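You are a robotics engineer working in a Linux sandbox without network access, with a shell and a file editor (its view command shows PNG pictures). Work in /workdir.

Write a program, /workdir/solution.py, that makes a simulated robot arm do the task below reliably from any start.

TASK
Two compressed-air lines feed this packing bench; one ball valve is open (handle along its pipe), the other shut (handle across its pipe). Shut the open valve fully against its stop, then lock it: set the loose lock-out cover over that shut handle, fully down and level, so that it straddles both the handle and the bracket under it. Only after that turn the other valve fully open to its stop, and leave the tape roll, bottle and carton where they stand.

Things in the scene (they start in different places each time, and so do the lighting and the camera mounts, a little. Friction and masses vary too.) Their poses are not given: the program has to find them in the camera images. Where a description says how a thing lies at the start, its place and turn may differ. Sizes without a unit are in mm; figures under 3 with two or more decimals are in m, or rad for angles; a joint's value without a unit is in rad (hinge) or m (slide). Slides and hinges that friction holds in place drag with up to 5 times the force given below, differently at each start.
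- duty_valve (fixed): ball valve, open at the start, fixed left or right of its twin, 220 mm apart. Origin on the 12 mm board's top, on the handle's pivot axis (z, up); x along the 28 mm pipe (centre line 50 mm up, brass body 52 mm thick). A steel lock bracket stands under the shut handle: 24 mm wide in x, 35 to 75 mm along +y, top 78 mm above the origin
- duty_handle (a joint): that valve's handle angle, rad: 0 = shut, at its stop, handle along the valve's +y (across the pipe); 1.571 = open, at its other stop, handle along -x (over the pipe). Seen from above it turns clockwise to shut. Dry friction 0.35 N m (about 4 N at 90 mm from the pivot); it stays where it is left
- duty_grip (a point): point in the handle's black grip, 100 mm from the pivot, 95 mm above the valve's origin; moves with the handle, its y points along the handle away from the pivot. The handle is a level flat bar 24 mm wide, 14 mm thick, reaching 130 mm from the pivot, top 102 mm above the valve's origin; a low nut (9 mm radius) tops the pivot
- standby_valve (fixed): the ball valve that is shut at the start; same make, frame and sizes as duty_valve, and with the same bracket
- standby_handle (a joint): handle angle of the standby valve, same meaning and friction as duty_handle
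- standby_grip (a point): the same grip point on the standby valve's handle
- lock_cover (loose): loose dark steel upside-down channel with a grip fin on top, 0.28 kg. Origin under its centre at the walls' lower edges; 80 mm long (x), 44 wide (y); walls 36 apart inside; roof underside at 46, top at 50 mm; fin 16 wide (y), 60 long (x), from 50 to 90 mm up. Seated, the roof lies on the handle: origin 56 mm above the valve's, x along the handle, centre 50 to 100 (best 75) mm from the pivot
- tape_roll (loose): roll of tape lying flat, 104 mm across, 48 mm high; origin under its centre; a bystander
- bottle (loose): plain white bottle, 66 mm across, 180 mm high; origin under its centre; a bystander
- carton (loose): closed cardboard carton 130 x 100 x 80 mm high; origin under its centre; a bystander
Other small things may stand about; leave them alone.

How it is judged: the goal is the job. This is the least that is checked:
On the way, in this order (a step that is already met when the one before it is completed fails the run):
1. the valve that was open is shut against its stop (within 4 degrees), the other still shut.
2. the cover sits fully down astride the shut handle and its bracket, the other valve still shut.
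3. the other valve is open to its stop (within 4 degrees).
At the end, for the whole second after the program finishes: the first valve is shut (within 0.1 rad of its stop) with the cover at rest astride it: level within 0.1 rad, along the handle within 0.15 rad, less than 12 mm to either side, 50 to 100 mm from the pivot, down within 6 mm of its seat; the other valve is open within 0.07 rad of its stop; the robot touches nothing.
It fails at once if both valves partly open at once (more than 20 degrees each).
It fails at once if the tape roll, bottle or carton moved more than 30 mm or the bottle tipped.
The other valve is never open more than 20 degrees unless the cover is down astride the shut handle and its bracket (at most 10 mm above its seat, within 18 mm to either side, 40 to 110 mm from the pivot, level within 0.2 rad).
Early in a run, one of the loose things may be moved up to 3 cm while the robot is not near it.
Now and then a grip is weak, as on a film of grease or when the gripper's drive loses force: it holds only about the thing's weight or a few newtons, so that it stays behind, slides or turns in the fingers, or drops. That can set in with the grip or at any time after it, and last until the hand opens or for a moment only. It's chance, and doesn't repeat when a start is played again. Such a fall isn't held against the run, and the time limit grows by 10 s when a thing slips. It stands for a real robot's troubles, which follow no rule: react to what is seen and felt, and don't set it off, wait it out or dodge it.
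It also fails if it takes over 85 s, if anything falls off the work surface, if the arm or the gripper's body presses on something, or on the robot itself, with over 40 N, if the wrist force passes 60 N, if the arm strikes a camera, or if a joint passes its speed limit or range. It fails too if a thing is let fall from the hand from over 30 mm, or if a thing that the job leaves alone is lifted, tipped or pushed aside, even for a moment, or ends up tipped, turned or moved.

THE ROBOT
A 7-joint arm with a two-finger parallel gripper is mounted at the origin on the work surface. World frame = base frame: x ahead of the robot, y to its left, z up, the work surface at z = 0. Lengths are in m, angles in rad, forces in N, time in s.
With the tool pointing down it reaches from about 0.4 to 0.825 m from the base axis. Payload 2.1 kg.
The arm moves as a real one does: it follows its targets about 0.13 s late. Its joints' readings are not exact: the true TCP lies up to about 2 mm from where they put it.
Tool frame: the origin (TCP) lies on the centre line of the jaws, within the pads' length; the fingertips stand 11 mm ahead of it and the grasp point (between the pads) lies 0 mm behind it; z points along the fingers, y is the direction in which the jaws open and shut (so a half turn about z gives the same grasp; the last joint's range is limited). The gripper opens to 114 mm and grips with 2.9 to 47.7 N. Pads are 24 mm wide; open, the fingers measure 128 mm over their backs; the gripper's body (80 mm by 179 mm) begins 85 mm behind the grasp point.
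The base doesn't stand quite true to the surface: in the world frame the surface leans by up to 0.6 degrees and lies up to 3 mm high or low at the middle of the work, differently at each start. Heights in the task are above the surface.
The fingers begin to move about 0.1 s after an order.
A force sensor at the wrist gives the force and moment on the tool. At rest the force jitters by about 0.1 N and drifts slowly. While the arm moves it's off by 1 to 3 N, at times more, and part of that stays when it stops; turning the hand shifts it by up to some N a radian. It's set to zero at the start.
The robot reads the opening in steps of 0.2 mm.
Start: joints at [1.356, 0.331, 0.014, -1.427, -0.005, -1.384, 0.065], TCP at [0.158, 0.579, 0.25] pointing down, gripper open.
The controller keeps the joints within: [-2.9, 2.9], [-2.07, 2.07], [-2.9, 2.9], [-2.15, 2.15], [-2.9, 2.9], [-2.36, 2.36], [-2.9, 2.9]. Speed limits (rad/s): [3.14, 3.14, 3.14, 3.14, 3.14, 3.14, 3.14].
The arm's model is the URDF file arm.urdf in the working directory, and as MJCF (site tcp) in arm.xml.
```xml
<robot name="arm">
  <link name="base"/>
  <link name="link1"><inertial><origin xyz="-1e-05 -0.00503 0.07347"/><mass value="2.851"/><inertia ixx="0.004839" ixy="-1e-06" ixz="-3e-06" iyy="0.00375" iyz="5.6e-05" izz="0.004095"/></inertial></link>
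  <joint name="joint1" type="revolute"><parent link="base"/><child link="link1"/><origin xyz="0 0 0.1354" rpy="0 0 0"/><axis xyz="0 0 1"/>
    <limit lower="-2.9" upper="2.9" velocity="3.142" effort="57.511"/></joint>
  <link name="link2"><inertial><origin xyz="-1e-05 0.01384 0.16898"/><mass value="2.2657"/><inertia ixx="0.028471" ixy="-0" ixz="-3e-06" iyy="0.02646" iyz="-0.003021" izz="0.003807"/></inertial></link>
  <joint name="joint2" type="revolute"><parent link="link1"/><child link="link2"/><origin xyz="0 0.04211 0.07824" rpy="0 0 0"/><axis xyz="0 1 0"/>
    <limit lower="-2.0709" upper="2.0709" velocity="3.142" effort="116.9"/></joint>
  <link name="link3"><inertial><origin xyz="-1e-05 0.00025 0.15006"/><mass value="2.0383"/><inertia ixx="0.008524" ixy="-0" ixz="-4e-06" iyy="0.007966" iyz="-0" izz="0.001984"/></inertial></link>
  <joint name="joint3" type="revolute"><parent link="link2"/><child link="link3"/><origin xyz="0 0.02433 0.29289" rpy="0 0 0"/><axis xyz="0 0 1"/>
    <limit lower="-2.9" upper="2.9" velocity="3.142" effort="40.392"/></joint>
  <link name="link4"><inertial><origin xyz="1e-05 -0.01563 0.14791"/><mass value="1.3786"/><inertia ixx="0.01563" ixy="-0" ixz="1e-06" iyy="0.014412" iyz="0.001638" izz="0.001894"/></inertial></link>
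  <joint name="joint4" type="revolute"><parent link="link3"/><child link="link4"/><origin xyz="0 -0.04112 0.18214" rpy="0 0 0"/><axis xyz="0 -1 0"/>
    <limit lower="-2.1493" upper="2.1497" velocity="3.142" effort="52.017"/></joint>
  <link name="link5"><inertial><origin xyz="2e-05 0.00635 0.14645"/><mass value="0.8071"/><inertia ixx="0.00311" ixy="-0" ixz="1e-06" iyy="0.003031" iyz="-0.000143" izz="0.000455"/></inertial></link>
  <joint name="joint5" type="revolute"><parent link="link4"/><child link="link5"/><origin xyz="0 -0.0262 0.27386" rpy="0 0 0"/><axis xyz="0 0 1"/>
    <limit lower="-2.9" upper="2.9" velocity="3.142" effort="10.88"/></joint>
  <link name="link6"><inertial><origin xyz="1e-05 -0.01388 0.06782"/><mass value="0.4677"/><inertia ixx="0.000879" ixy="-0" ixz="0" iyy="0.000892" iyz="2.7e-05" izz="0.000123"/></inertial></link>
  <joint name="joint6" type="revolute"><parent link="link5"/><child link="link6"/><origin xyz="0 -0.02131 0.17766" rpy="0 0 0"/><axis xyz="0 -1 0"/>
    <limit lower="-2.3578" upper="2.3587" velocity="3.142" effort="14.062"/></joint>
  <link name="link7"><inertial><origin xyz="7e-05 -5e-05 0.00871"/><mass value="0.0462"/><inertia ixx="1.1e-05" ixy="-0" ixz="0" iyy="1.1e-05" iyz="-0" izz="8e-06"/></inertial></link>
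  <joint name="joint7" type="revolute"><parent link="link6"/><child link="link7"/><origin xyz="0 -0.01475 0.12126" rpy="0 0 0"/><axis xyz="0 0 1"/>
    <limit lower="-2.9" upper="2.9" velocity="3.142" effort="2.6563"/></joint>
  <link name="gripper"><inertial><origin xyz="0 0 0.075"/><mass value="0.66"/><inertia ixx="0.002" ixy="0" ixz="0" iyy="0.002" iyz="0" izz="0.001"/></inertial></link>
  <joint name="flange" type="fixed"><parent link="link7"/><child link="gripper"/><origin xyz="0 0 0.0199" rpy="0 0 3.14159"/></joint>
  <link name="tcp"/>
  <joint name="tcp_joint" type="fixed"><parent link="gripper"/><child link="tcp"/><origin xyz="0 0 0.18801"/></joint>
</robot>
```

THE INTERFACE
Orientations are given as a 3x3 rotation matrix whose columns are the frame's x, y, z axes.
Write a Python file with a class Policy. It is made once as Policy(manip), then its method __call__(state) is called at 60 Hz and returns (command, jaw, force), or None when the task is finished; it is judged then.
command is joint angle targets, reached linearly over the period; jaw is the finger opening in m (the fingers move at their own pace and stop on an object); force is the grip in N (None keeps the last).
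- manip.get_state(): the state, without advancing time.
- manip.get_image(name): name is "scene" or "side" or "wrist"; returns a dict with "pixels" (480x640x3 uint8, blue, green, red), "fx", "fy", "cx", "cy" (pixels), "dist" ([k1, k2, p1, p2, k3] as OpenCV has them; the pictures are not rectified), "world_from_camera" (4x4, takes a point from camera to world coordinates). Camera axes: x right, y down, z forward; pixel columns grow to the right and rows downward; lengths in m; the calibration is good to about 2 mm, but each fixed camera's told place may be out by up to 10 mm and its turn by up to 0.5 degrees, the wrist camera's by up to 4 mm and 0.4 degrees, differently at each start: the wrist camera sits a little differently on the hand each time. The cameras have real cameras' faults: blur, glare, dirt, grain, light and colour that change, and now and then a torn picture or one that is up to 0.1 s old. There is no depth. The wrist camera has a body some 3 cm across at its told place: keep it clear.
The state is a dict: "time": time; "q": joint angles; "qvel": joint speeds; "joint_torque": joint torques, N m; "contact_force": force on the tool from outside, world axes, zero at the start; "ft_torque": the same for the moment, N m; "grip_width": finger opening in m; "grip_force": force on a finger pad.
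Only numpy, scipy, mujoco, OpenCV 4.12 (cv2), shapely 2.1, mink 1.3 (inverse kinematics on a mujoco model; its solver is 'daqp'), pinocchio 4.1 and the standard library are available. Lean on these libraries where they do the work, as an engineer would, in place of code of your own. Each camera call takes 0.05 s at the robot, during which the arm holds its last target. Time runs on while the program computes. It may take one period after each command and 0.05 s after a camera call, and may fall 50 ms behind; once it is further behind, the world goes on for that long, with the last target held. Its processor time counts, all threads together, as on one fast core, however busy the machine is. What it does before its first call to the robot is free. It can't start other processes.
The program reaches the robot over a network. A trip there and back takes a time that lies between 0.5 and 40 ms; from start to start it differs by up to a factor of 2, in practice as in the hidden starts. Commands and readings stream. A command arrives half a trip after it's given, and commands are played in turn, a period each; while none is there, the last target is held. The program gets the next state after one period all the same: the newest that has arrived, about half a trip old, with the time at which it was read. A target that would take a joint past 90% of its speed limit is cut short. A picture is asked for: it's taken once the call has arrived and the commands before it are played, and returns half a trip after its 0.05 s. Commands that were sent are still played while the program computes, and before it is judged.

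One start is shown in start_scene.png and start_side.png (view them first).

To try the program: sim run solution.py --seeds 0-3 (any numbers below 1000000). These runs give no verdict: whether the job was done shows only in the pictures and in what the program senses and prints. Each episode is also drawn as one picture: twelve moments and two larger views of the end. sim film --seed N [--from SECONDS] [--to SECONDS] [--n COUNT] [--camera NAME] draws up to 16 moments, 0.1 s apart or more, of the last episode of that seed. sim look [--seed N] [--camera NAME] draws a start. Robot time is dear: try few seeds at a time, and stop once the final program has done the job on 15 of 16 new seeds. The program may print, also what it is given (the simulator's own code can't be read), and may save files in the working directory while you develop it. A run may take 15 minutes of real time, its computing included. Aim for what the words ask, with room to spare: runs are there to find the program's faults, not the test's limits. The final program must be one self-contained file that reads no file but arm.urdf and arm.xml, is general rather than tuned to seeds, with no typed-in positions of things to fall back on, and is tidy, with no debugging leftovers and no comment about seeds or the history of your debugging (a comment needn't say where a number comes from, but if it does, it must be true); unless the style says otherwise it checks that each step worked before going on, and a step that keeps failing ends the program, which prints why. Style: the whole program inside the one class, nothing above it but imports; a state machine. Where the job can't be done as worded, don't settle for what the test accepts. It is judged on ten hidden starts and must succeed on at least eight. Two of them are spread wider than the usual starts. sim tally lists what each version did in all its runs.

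```bash
cd /workdir; ls -la; cat arm.xml; sim --help; nproc
```

View /workdir/start_scene.png

View /workdir/start_side.png

```text
total 852
drwxr-xr-x  3 agent agent   4096 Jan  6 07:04 .
drwxr-xr-x 23 root  root    4096 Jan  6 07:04 ..
-rw-r--r--  1 agent agent   3466 Jan  1  1970 arm.urdf
-rw-r--r--  1 agent agent   2408 Jan  1  1970 arm.xml
drwxr-xr-x  2 agent agent   4096 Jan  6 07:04 pics
-rw-r--r--  1 agent agent 359452 Jan  1  1970 start_scene.png
-rw-r--r--  1 agent agent 487836 Jan  1  1970 start_side.png
<mujoco model="arm">
  <compiler angle="radian" eulerseq="XYZ"/>
  <worldbody>
    <body name="link1" pos="0 0 0.1354" euler="0 0 0">
      <joint name="joint1" axis="0 0 1" range="-2.9 2.9" armature="0.282"/>
      <inertial pos="-1e-05 -0.00503 0.07347" mass="2.851" fullinertia="0.004839 0.00375 0.004095 -1e-06 -3e-06 5.6e-05"/>
      <body name="link2" pos="0 0.04211 0.07824" euler="0 0 0">
        <joint name="joint2" axis="0 1 0" range="-2.0709 2.0709" armature="0.573"/>
        <inertial pos="-1e-05 0.01384 0.16898" mass="2.2657" fullinertia="0.028471 0.02646 0.003807 -0 -3e-06 -0.003021"/>
        <body name="link3" pos="0 0.02433 0.29289" euler="0 0 0">
          <joint name="joint3" axis="0 0 1" range="-2.9 2.9" armature="0.123"/>
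          <inertial pos="-1e-05 0.00025 0.15006" mass="2.0383" fullinertia="0.008524 0.007966 0.001984 -0 -4e-06 -0"/>
          <body name="link4" pos="0 -0.04112 0.18214" euler="0 0 0">
            <joint name="joint4" axis="0 -1 0" range="-2.1493 2.1497" armature="0.134"/>
            <inertial pos="1e-05 -0.01563 0.14791" mass="1.3786" fullinertia="0.01563 0.014412 0.001894 -0 1e-06 0.001638"/>
            <body name="link5" pos="0 -0.0262 0.27386" euler="0 0 0">
              <joint name="joint5" axis="0 0 1" range="-2.9 2.9" armature="0.0207"/>
              <inertial pos="2e-05 0.00635 0.14645" mass="0.8071" fullinertia="0.00311 0.003031 0.000455 -0 1e-06 -0.000143"/>
              <body name="link6" pos="0 -0.02131 0.17766" euler="0 0 0">
                <joint name="joint6" axis="0 -1 0" range="-2.3578 2.3587" armature="0.0204"/>
                <inertial pos="1e-05 -0.01388 0.06782" mass="0.4677" fullinertia="0.000879 0.000892 0.000123 -0 0 2.7e-05"/>
                <body name="link7" pos="0 -0.01475 0.12126" euler="0 0 0">
                  <joint name="joint7" axis="0 0 1" range="-2.9 2.9" armature="0.00213"/>
                  <inertial pos="7e-05 -5e-05 0.00871" mass="0.0462" fullinertia="1.1e-05 1.1e-05 8e-06 -0 0 -0"/>
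                  <body name="gripper" pos="0 0 0.0199" euler="0 0 3.14159">
                    <inertial pos="0 0 0.075" mass="0.66" diaginertia="0.002 0.002 0.001"/>
                    <site name="tcp" pos="0 0 0.18801"/>
                  </body>
                </body>
              </body>
            </body>
          </body>
        </body>
      </body>
    </body>
  </worldbody>
</mujoco>usage: sim [-h] {run,look,film,tally} ...

positional arguments:
  {run,look,film,tally}

options:
  -h, --help            show this help message and exit
4
```

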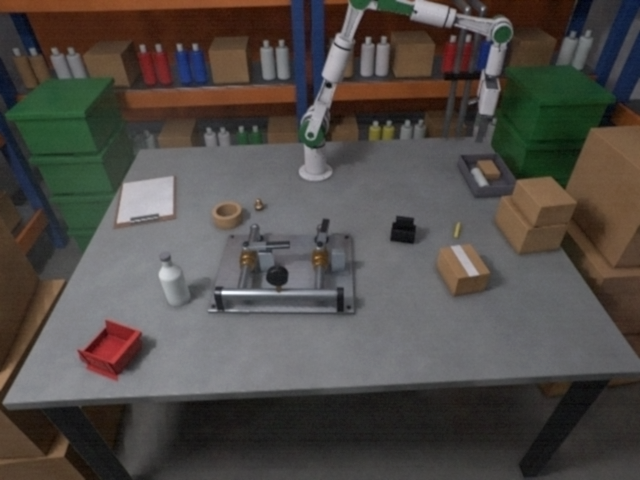

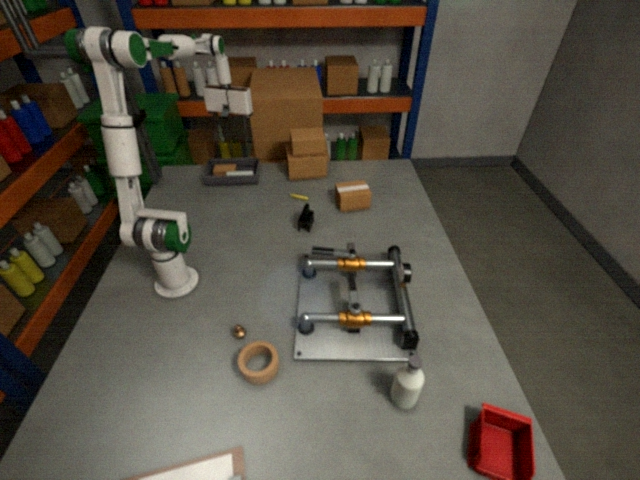

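```bash
cd /workdir; sim run --help; sim look --help; sim film --help; for s in 0 1 2 3 4 5; do sim look --seed $s; done; ls pics; python3 -c "import cv2,mujoco,matplotlib;print('ok')"
```

```text
usage: sim run [-h] [--seeds SEEDS] [--film] program

positional arguments:
  program

options:
  -h, --help     show this help message and exit
  --seeds SEEDS
  --film
usage: sim look [-h] [--seed SEED] [--camera CAMERA]

options:
  -h, --help       show this help message and exit
  --seed SEED
  --camera CAMERA
usage: sim film [-h] [--seed SEED] [--from START] [--to STOP] [--n N]
                [--camera CAMERA]

options:
  -h, --help       show this help message and exit
  --seed SEED
  --from START
  --to STOP
  --n N
  --camera CAMERA
picture: /workdir/pics/look_1.png
picture: /workdir/pics/look_2.png
picture: /workdir/pics/look_3.png
picture: /workdir/pics/look_4.png
picture: /workdir/pics/look_5.png
picture: /workdir/pics/look_6.png
look_1.png
look_2.png
look_3.png
look_4.png
look_5.png
look_6.png
Traceback (most recent call last):
  File "<string>", line 1, in <module>
    import cv2,mujoco,matplotlib;print('ok')
    ^^^^^^^^^^^^^^^^^^^^^^^^^^^^
ModuleNotFoundError: No module named 'matplotlib'
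```

View /workdir/pics/look_1.png

```bash
cd /workdir; python3 -c "
import cv2
for i in range(1,7): print(cv2.imread(f'pics/look_{i}.png').shape)"
```

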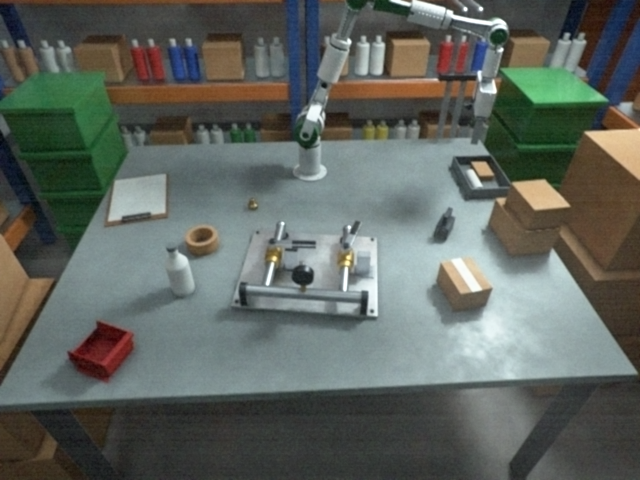

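```text
(480, 640, 3)
(480, 640, 3)
(480, 640, 3)
(480, 640, 3)
(480, 640, 3)
(480, 640, 3)
```

```bash
cd /workdir; for s in 6 7 8 9 10 11; do sim look --seed $s; done; sim look --seed 0 --camera wrist; python3 -c "
import cv2,numpy as np
im=[cv2.imread(f'pics/look_{i}.png')[120:400] for i in range(1,13)]
cv2.imwrite('m.png',np.vstack([np.hstack(im[i:i+3]) for i in range(0,12,3)]))"
```

View /workdir/m.png

View /workdir/pics/look_13.png

```text
picture: /workdir/pics/look_7.png
picture: /workdir/pics/look_8.png
picture: /workdir/pics/look_9.png
picture: /workdir/pics/look_10.png
picture: /workdir/pics/look_11.png
picture: /workdir/pics/look_12.png
picture: /workdir/pics/look_13.png
```

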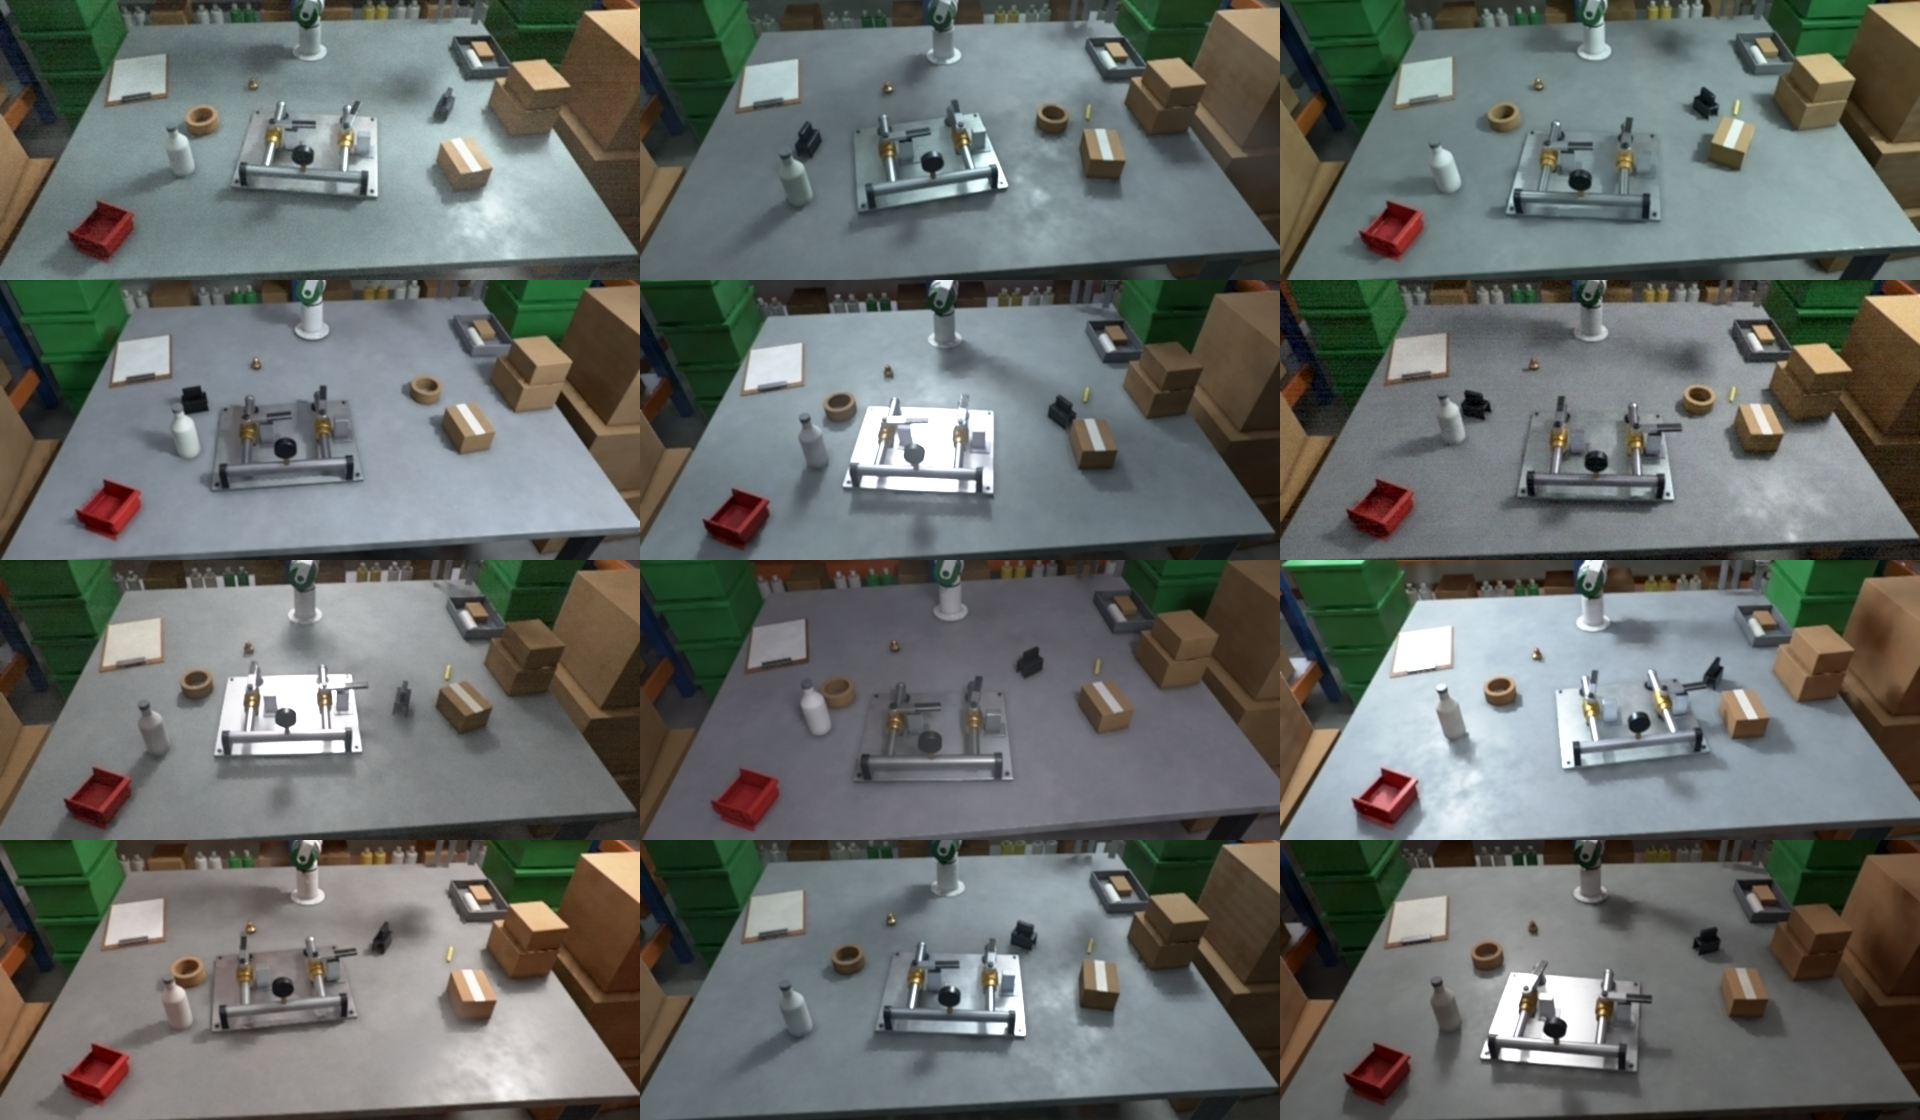

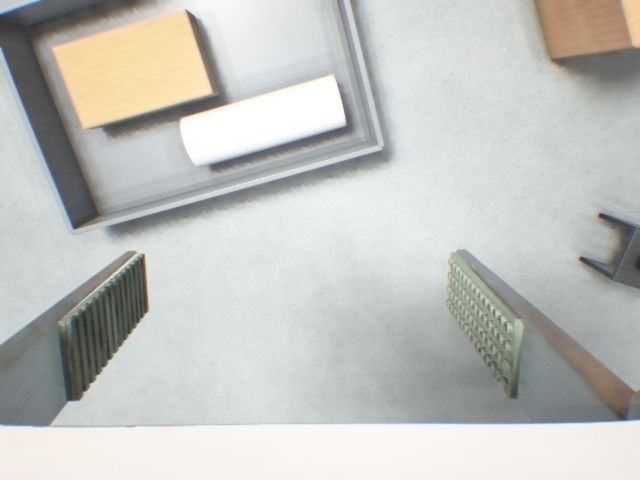

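```bash
cd /workdir; cat > dev/p1.py <<'E'
import numpy as np, mujoco, mink, pickle, time, os
np.set_printoptions(precision=4,suppress=True)
class Policy:
    def __init__(s,m):
        s.m=m
        s.M=mujoco.MjModel.from_xml_path('arm.xml');s.cfg=mink.Configuration(s.M)
        s.task=mink.FrameTask('tcp','site',1.0,0.5,lm_damping=1e-3)
        s.post=mink.PostureTask(s.M,cost=[1e-4,1e-4,2e-2,1e-4,1e-4,1e-4,1e-4]);s.post.set_target(np.zeros(7))
        s.g=None;s.D=[]
    def ik(s,p):
        c,n=np.cos(p[3]),np.sin(p[3]);R=np.array([[c,n,0],[n,-c,0],[0,0,-1]])
        s.task.set_target(mink.SE3.from_rotation_and_translation(mink.SO3.from_matrix(R),p[:3]))
        for i in range(2):
            s.cfg.integrate_inplace(mink.solve_ik(s.cfg,[s.task,s.post],1.,'daqp',1e-6,limits=[]),1.)
        return s.cfg.q
    def move(s,p,T):
        p=np.array(p);a=s.p.copy();n=int(T*60)
        for i in range(1,n+1):
            u=i/n;u=u**3*(10-15*u+6*u*u);s.p=a+(p-a)*u;yield
        for i in range(25):yield
    def snap(s,n):
        im=s.m.get_image(n);im['name']=n;im['q']=s.st['q'];im['p']=s.p.copy();s.D.append(im)
    def run(s):
        s.snap('scene');s.snap('side');s.snap('wrist')
        for p,T in [((.45,.3,.38,0),1.4),((.55,0,.38,0),1.1),((.45,-.3,.38,0),1.1),((.55,-.1,.25,0),1.),((.55,.1,.25,0),.9),((.55,.1,.25,-1.57),1.2)]:
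            yield from s.move(p,T);s.snap('wrist');print(s.st['time'],s.st['q'],s.st['contact_force'],s.st['q']-s.cfg.q)
        pickle.dump(s.D,open('data/s_%d.pkl'%(time.time()*1000),'wb'))
    def __call__(s,st):
        s.st=st
        if s.g is None:
            s.cfg.update(st['q']);T=s.cfg.get_transform_frame_to_world('tcp','site').as_matrix()
            s.p=np.r_[T[:3,3],np.arctan2(T[1,0],T[0,0])];s.g=s.run()
        try: next(s.g)
        except StopIteration: return None
        return s.ik(s.p),0.114,20
E
time sim run dev/p1.py --seeds 0-1; ls data pics
cat > dev/show.py <<'E'
import pickle,sys,cv2,numpy as np
D=pickle.load(open(sys.argv[1],'rb'))
im=[d['pixels'] for d in D if d['name']=='wrist'][1:7]
cv2.imwrite('m.png',np.vstack([np.hstack(im[i:i+3]) for i in range(0,6,3)]))
E
python3 dev/show.py $(ls data/s_*|head -1)
```

View /workdir/m.png

```text
seed 0: ran (11.06 s)
  peaks (forces smoothed over 0.04 s; joint_speed as a share of its limit): {'wrist_N': 2.09, 'joint_speed': 0.76}
  printed:
    2.0 [ 0.6561  0.1881  0.0035 -1.3186  0.0004 -1.6346  0.6561] [ 0.658  -0.5587 -0.0609] [-0.0002 -0.0003  0.0035 -0.0003  0.0005  0.0002 -0.0003]
    3.575 [ 0.0662  0.2081  0.0034 -1.2944  0.0002 -1.639   0.0653] [ 0.517  -1.1623 -0.2286] [-0.0011 -0.0003  0.0034 -0.0002  0.0002  0.     -0.0019]
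    5.15 [-0.5205  0.1881  0.0035 -1.3185  0.0004 -1.6351 -0.5197] [-0.5644 -1.1759 -0.6284] [-0.0009 -0.0003  0.0035 -0.0002  0.0004 -0.0002 -0.    ]
    6.6333 [-0.1138  0.2471  0.0004 -1.5348 -0.     -1.3588 -0.112 ] [ 0.3577 -0.4197  0.0628] [-0.0001 -0.0004  0.0004  0.0005 -0.      0.      0.0017]
    8.0167 [ 0.246   0.2473  0.0003 -1.536  -0.0001 -1.3586  0.2462] [ 0.5017 -0.689   0.0032] [ 0.0001 -0.0002  0.0003 -0.0007 -0.0001  0.0002  0.0002]
    9.6917 [ 0.2461  0.2475  0.0001 -1.5354 -0.0001 -1.3588  1.8161] [-0.0371 -1.2066 -0.2333] [ 0.0001 -0.      0.0001 -0.0001 -0.0001 -0.      0.0001]
seed 1: ran (11.02 s)
  peaks (forces smoothed over 0.04 s; joint_speed as a share of its limit): {'wrist_N': 1.98, 'joint_speed': 0.76}
  printed:
    1.9833 [ 0.656   0.1881  0.0035 -1.3186  0.0003 -1.6349  0.6563] [-0.3672  0.0773  0.2174] [-0.0003 -0.0003  0.0035 -0.0003  0.0003 -0.0001 -0.    ]
    3.5583 [ 0.0662  0.2081  0.0035 -1.2944  0.0004 -1.6396  0.0654] [-0.535  -0.1233 -0.4   ] [-0.001  -0.0003  0.0035 -0.0002  0.0004 -0.0006 -0.0019]
    5.1333 [-0.5203  0.1881  0.0038 -1.3185  0.0008 -1.6348 -0.5198] [0.0953 0.4686 0.249 ] [-0.0007 -0.0004  0.0038 -0.0002  0.0008  0.0001 -0.0001]
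    6.6167 [-0.1137  0.2471  0.0002 -1.5348  0.     -1.3586 -0.1121] [-0.3369  0.2109 -0.0813] [ 0.     -0.0004  0.0002  0.0005  0.      0.0001  0.0017]
    7.9917 [ 0.246   0.2474  0.0003 -1.536  -0.     -1.3586  0.2463] [-0.2352  0.0348  0.3712] [ 0.     -0.0002  0.0003 -0.0007 -0.      0.0002  0.0003]
    9.6667 [ 0.246   0.2475  0.     -1.5354 -0.0001 -1.3604  1.8161] [-0.3451  0.7681  0.0691] [ 0.      0.      0.0001 -0.0001 -0.0001 -0.0016  0.0001]
seed 0 drawn, picture: /workdir/pics/film_3_0.png
seed 1 drawn, picture: /workdir/pics/film_3_1.png
2 run
data:
s_1799219204022.pkl
s_1799219204787.pkl

pics:
film_3_0.png
film_3_1.png
look_1.png
look_10.png
look_11.png
look_12.png
look_13.png
look_2.png
look_3.png
look_4.png
look_5.png
look_6.png
look_7.png
look_8.png
look_9.png

real	0m9.670s
user	0m0.022s
sys	0m0.007s
```

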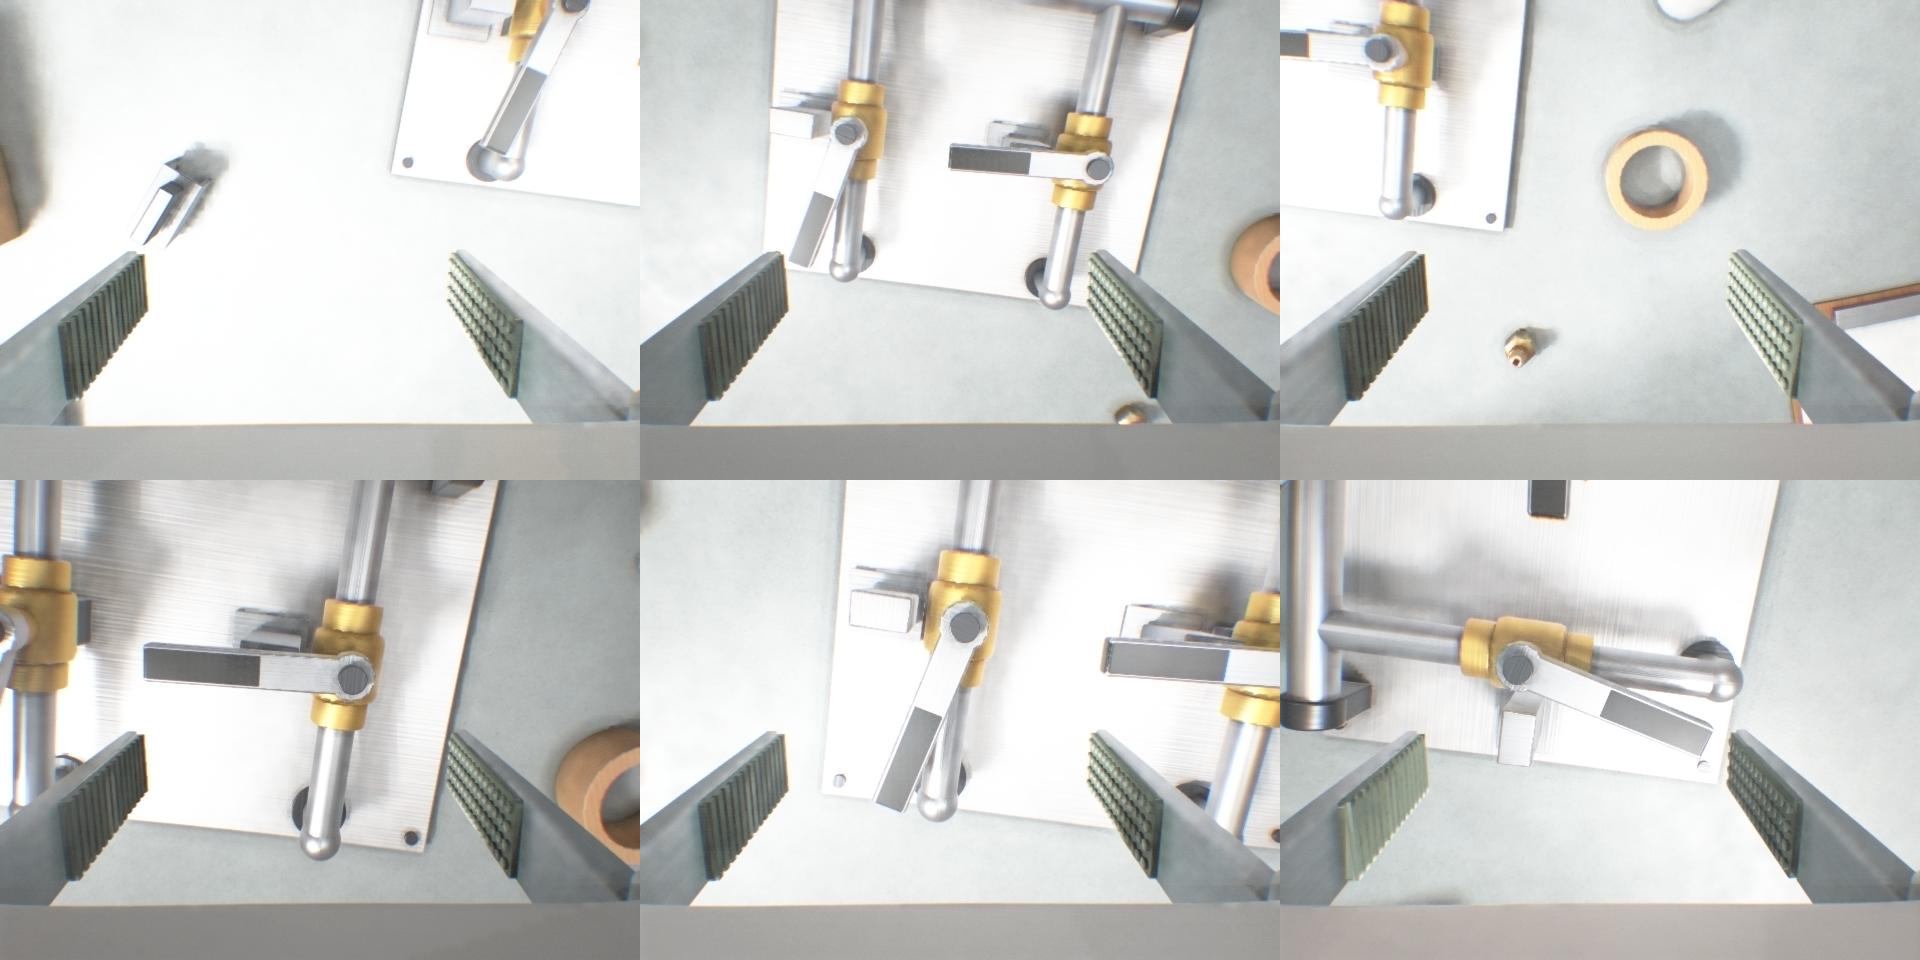

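```bash
cd /workdir; python3 dev/show.py $(ls data/s_*|tail -1)
```

View /workdir/m.png

View /workdir/pics/film_3_1.png

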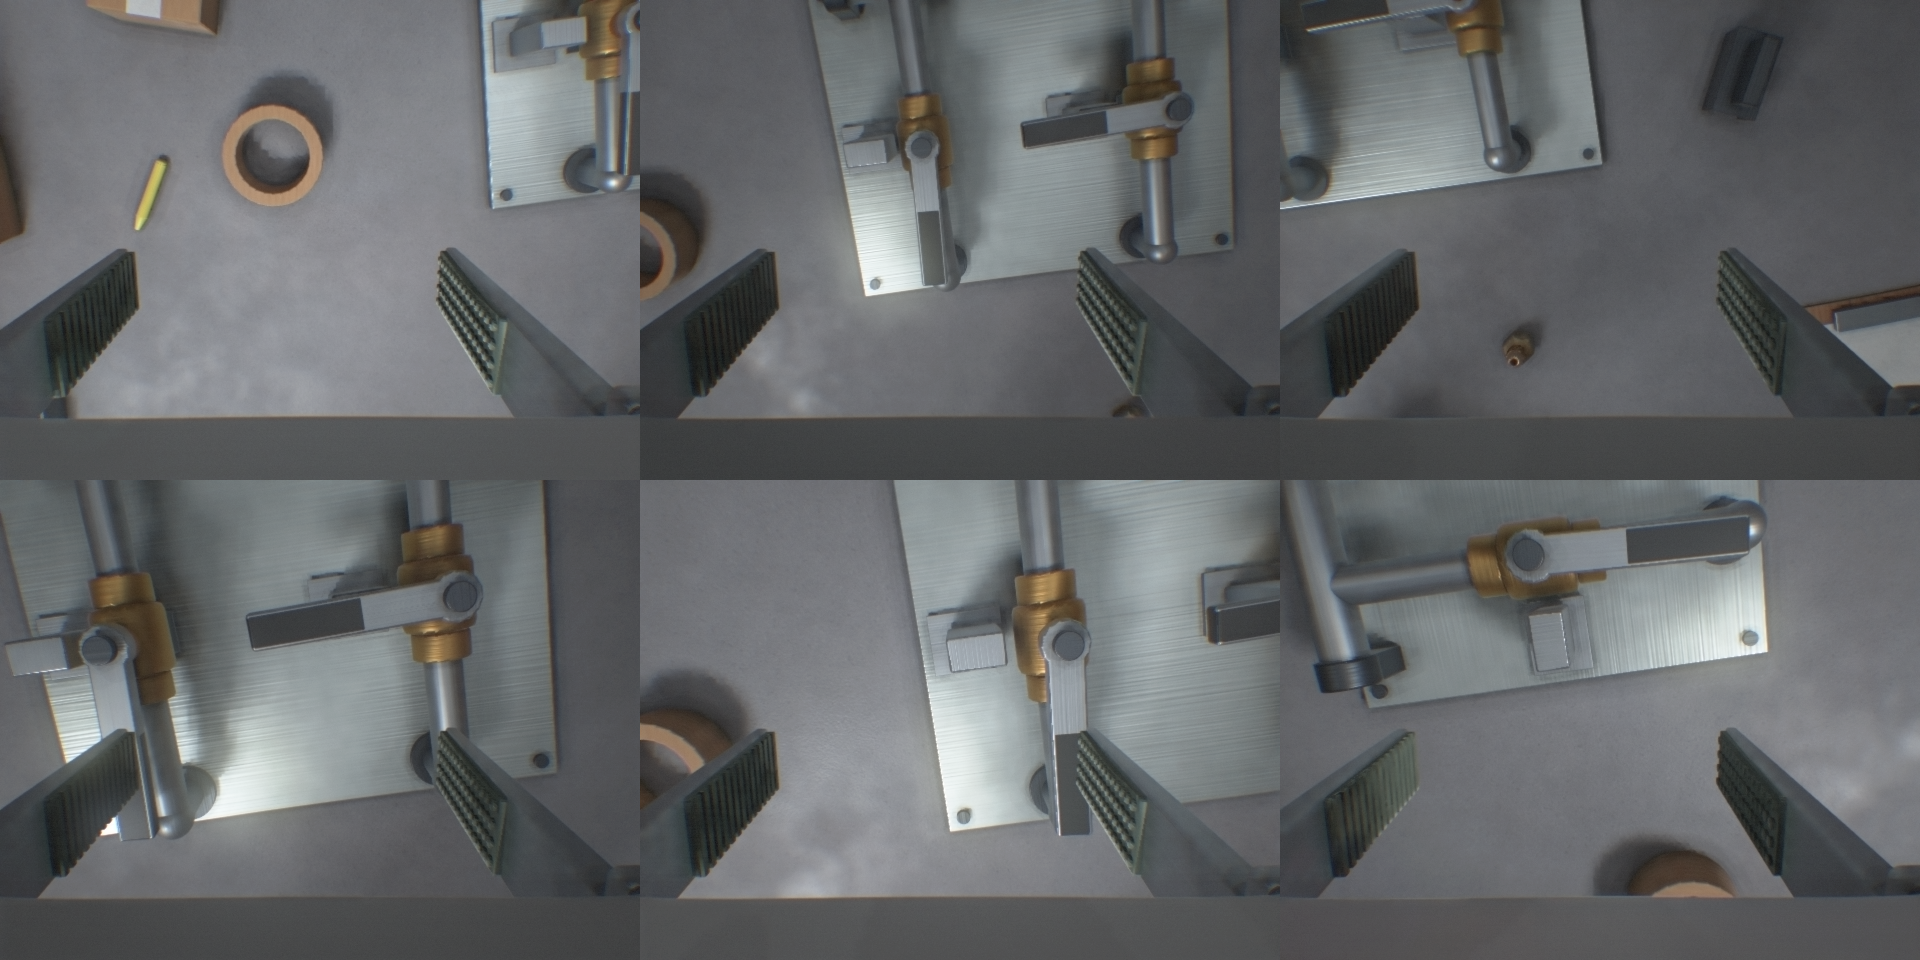

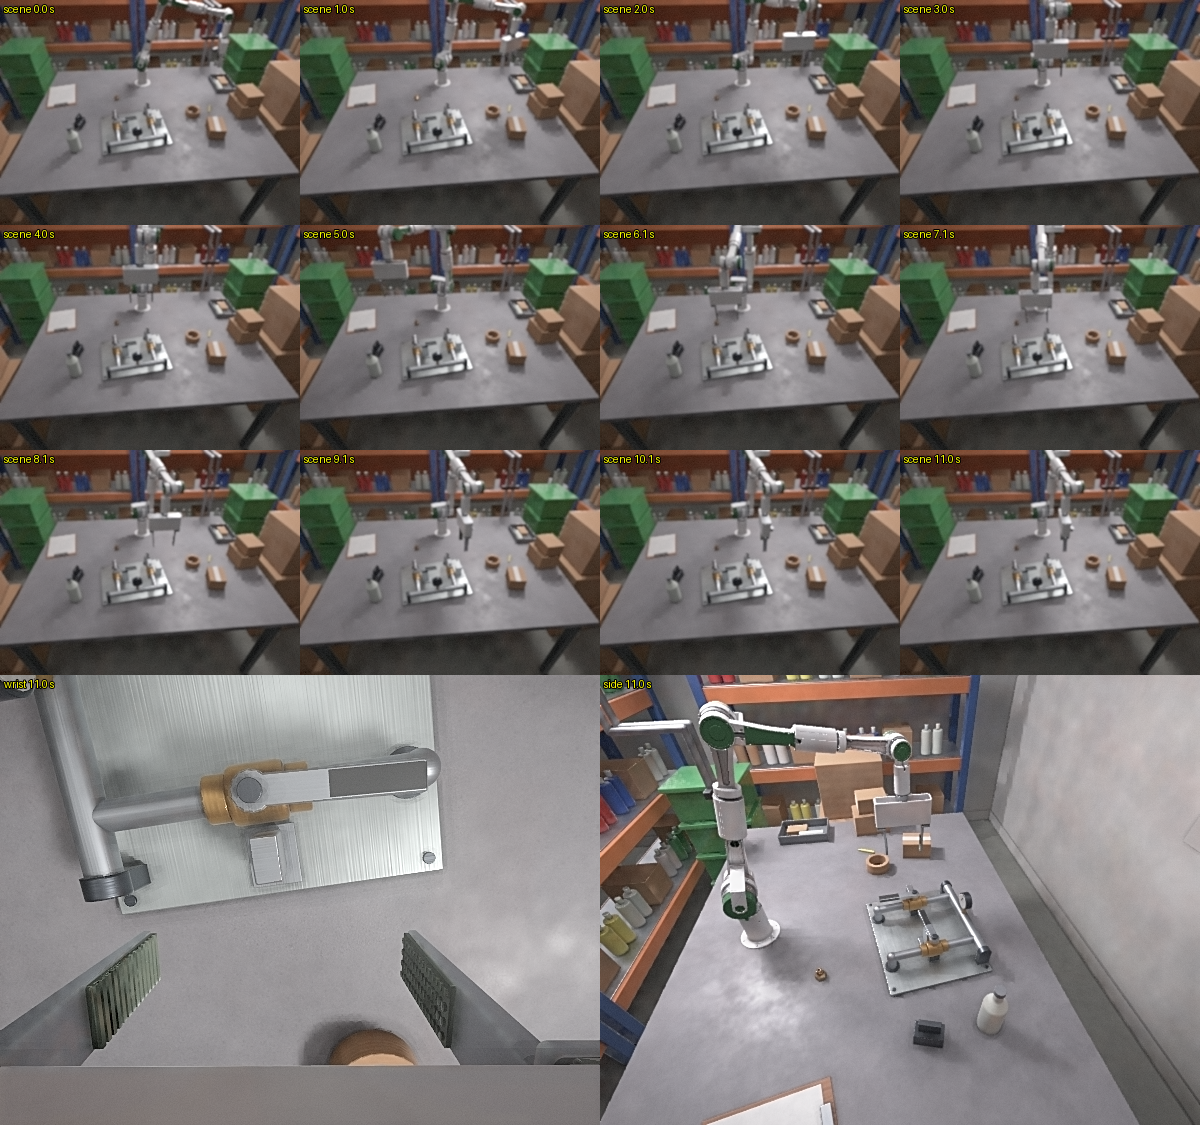

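```bash
cd /workdir; cat > dev/rect.py <<'E'
import pickle,glob,cv2,numpy as np
F=sorted(glob.glob('data/s_*'))
def rect(d,z,c,half,res):
    n=int(2*half/res);g=(np.arange(n)-n/2)*res
    X,Y=np.meshgrid(c[0]-g,c[1]-g,indexing='ij')
    T=np.linalg.inv(d['world_from_camera']);P=np.stack([X,Y,0*X+z],-1).reshape(-1,3)@T[:3,:3].T+T[:3,3]
    K=np.array([[d['fx'],0,d['cx']],[0,d['fy'],d['cy']],[0,0,1]])
    x=P[:,:2]/P[:,2:];r=(x**2).sum(1,keepdims=True);k=d['dist'];uv=(x*(1+k[0]*r+k[1]*r*r)*d['fx']+K[:2,2]).reshape(n,n,2).astype('f4')
    return cv2.remap(d['pixels'],uv,None,cv2.INTER_CUBIC)
D0,D1=[pickle.load(open(f,'rb')) for f in F]
a=rect(D0[6],.114,(.6,-.06),.1,.00025);b=rect(D1[8],.114,(.58,.05),.1,.00025)
c=cv2.resize(D0[3]['pixels'][120:270,100:260],(800,750),interpolation=cv2.INTER_CUBIC);d=cv2.resize(D1[5]['pixels'][0:150,380:540],(800,750),interpolation=cv2.INTER_CUBIC)
cv2.imwrite('m.png',np.vstack([np.hstack([a,b]),np.hstack([c,cv2.convertScaleAbs(d,alpha=2.5)])]))
cv2.imwrite('m2.png',np.vstack([np.hstack([rect(D[i],.06,(.55,0),.6,.0015) for i in (0,1)]) for D in (D0,D1)]))
E
python3 dev/rect.py
```

View /workdir/m.png

View /workdir/m2.png

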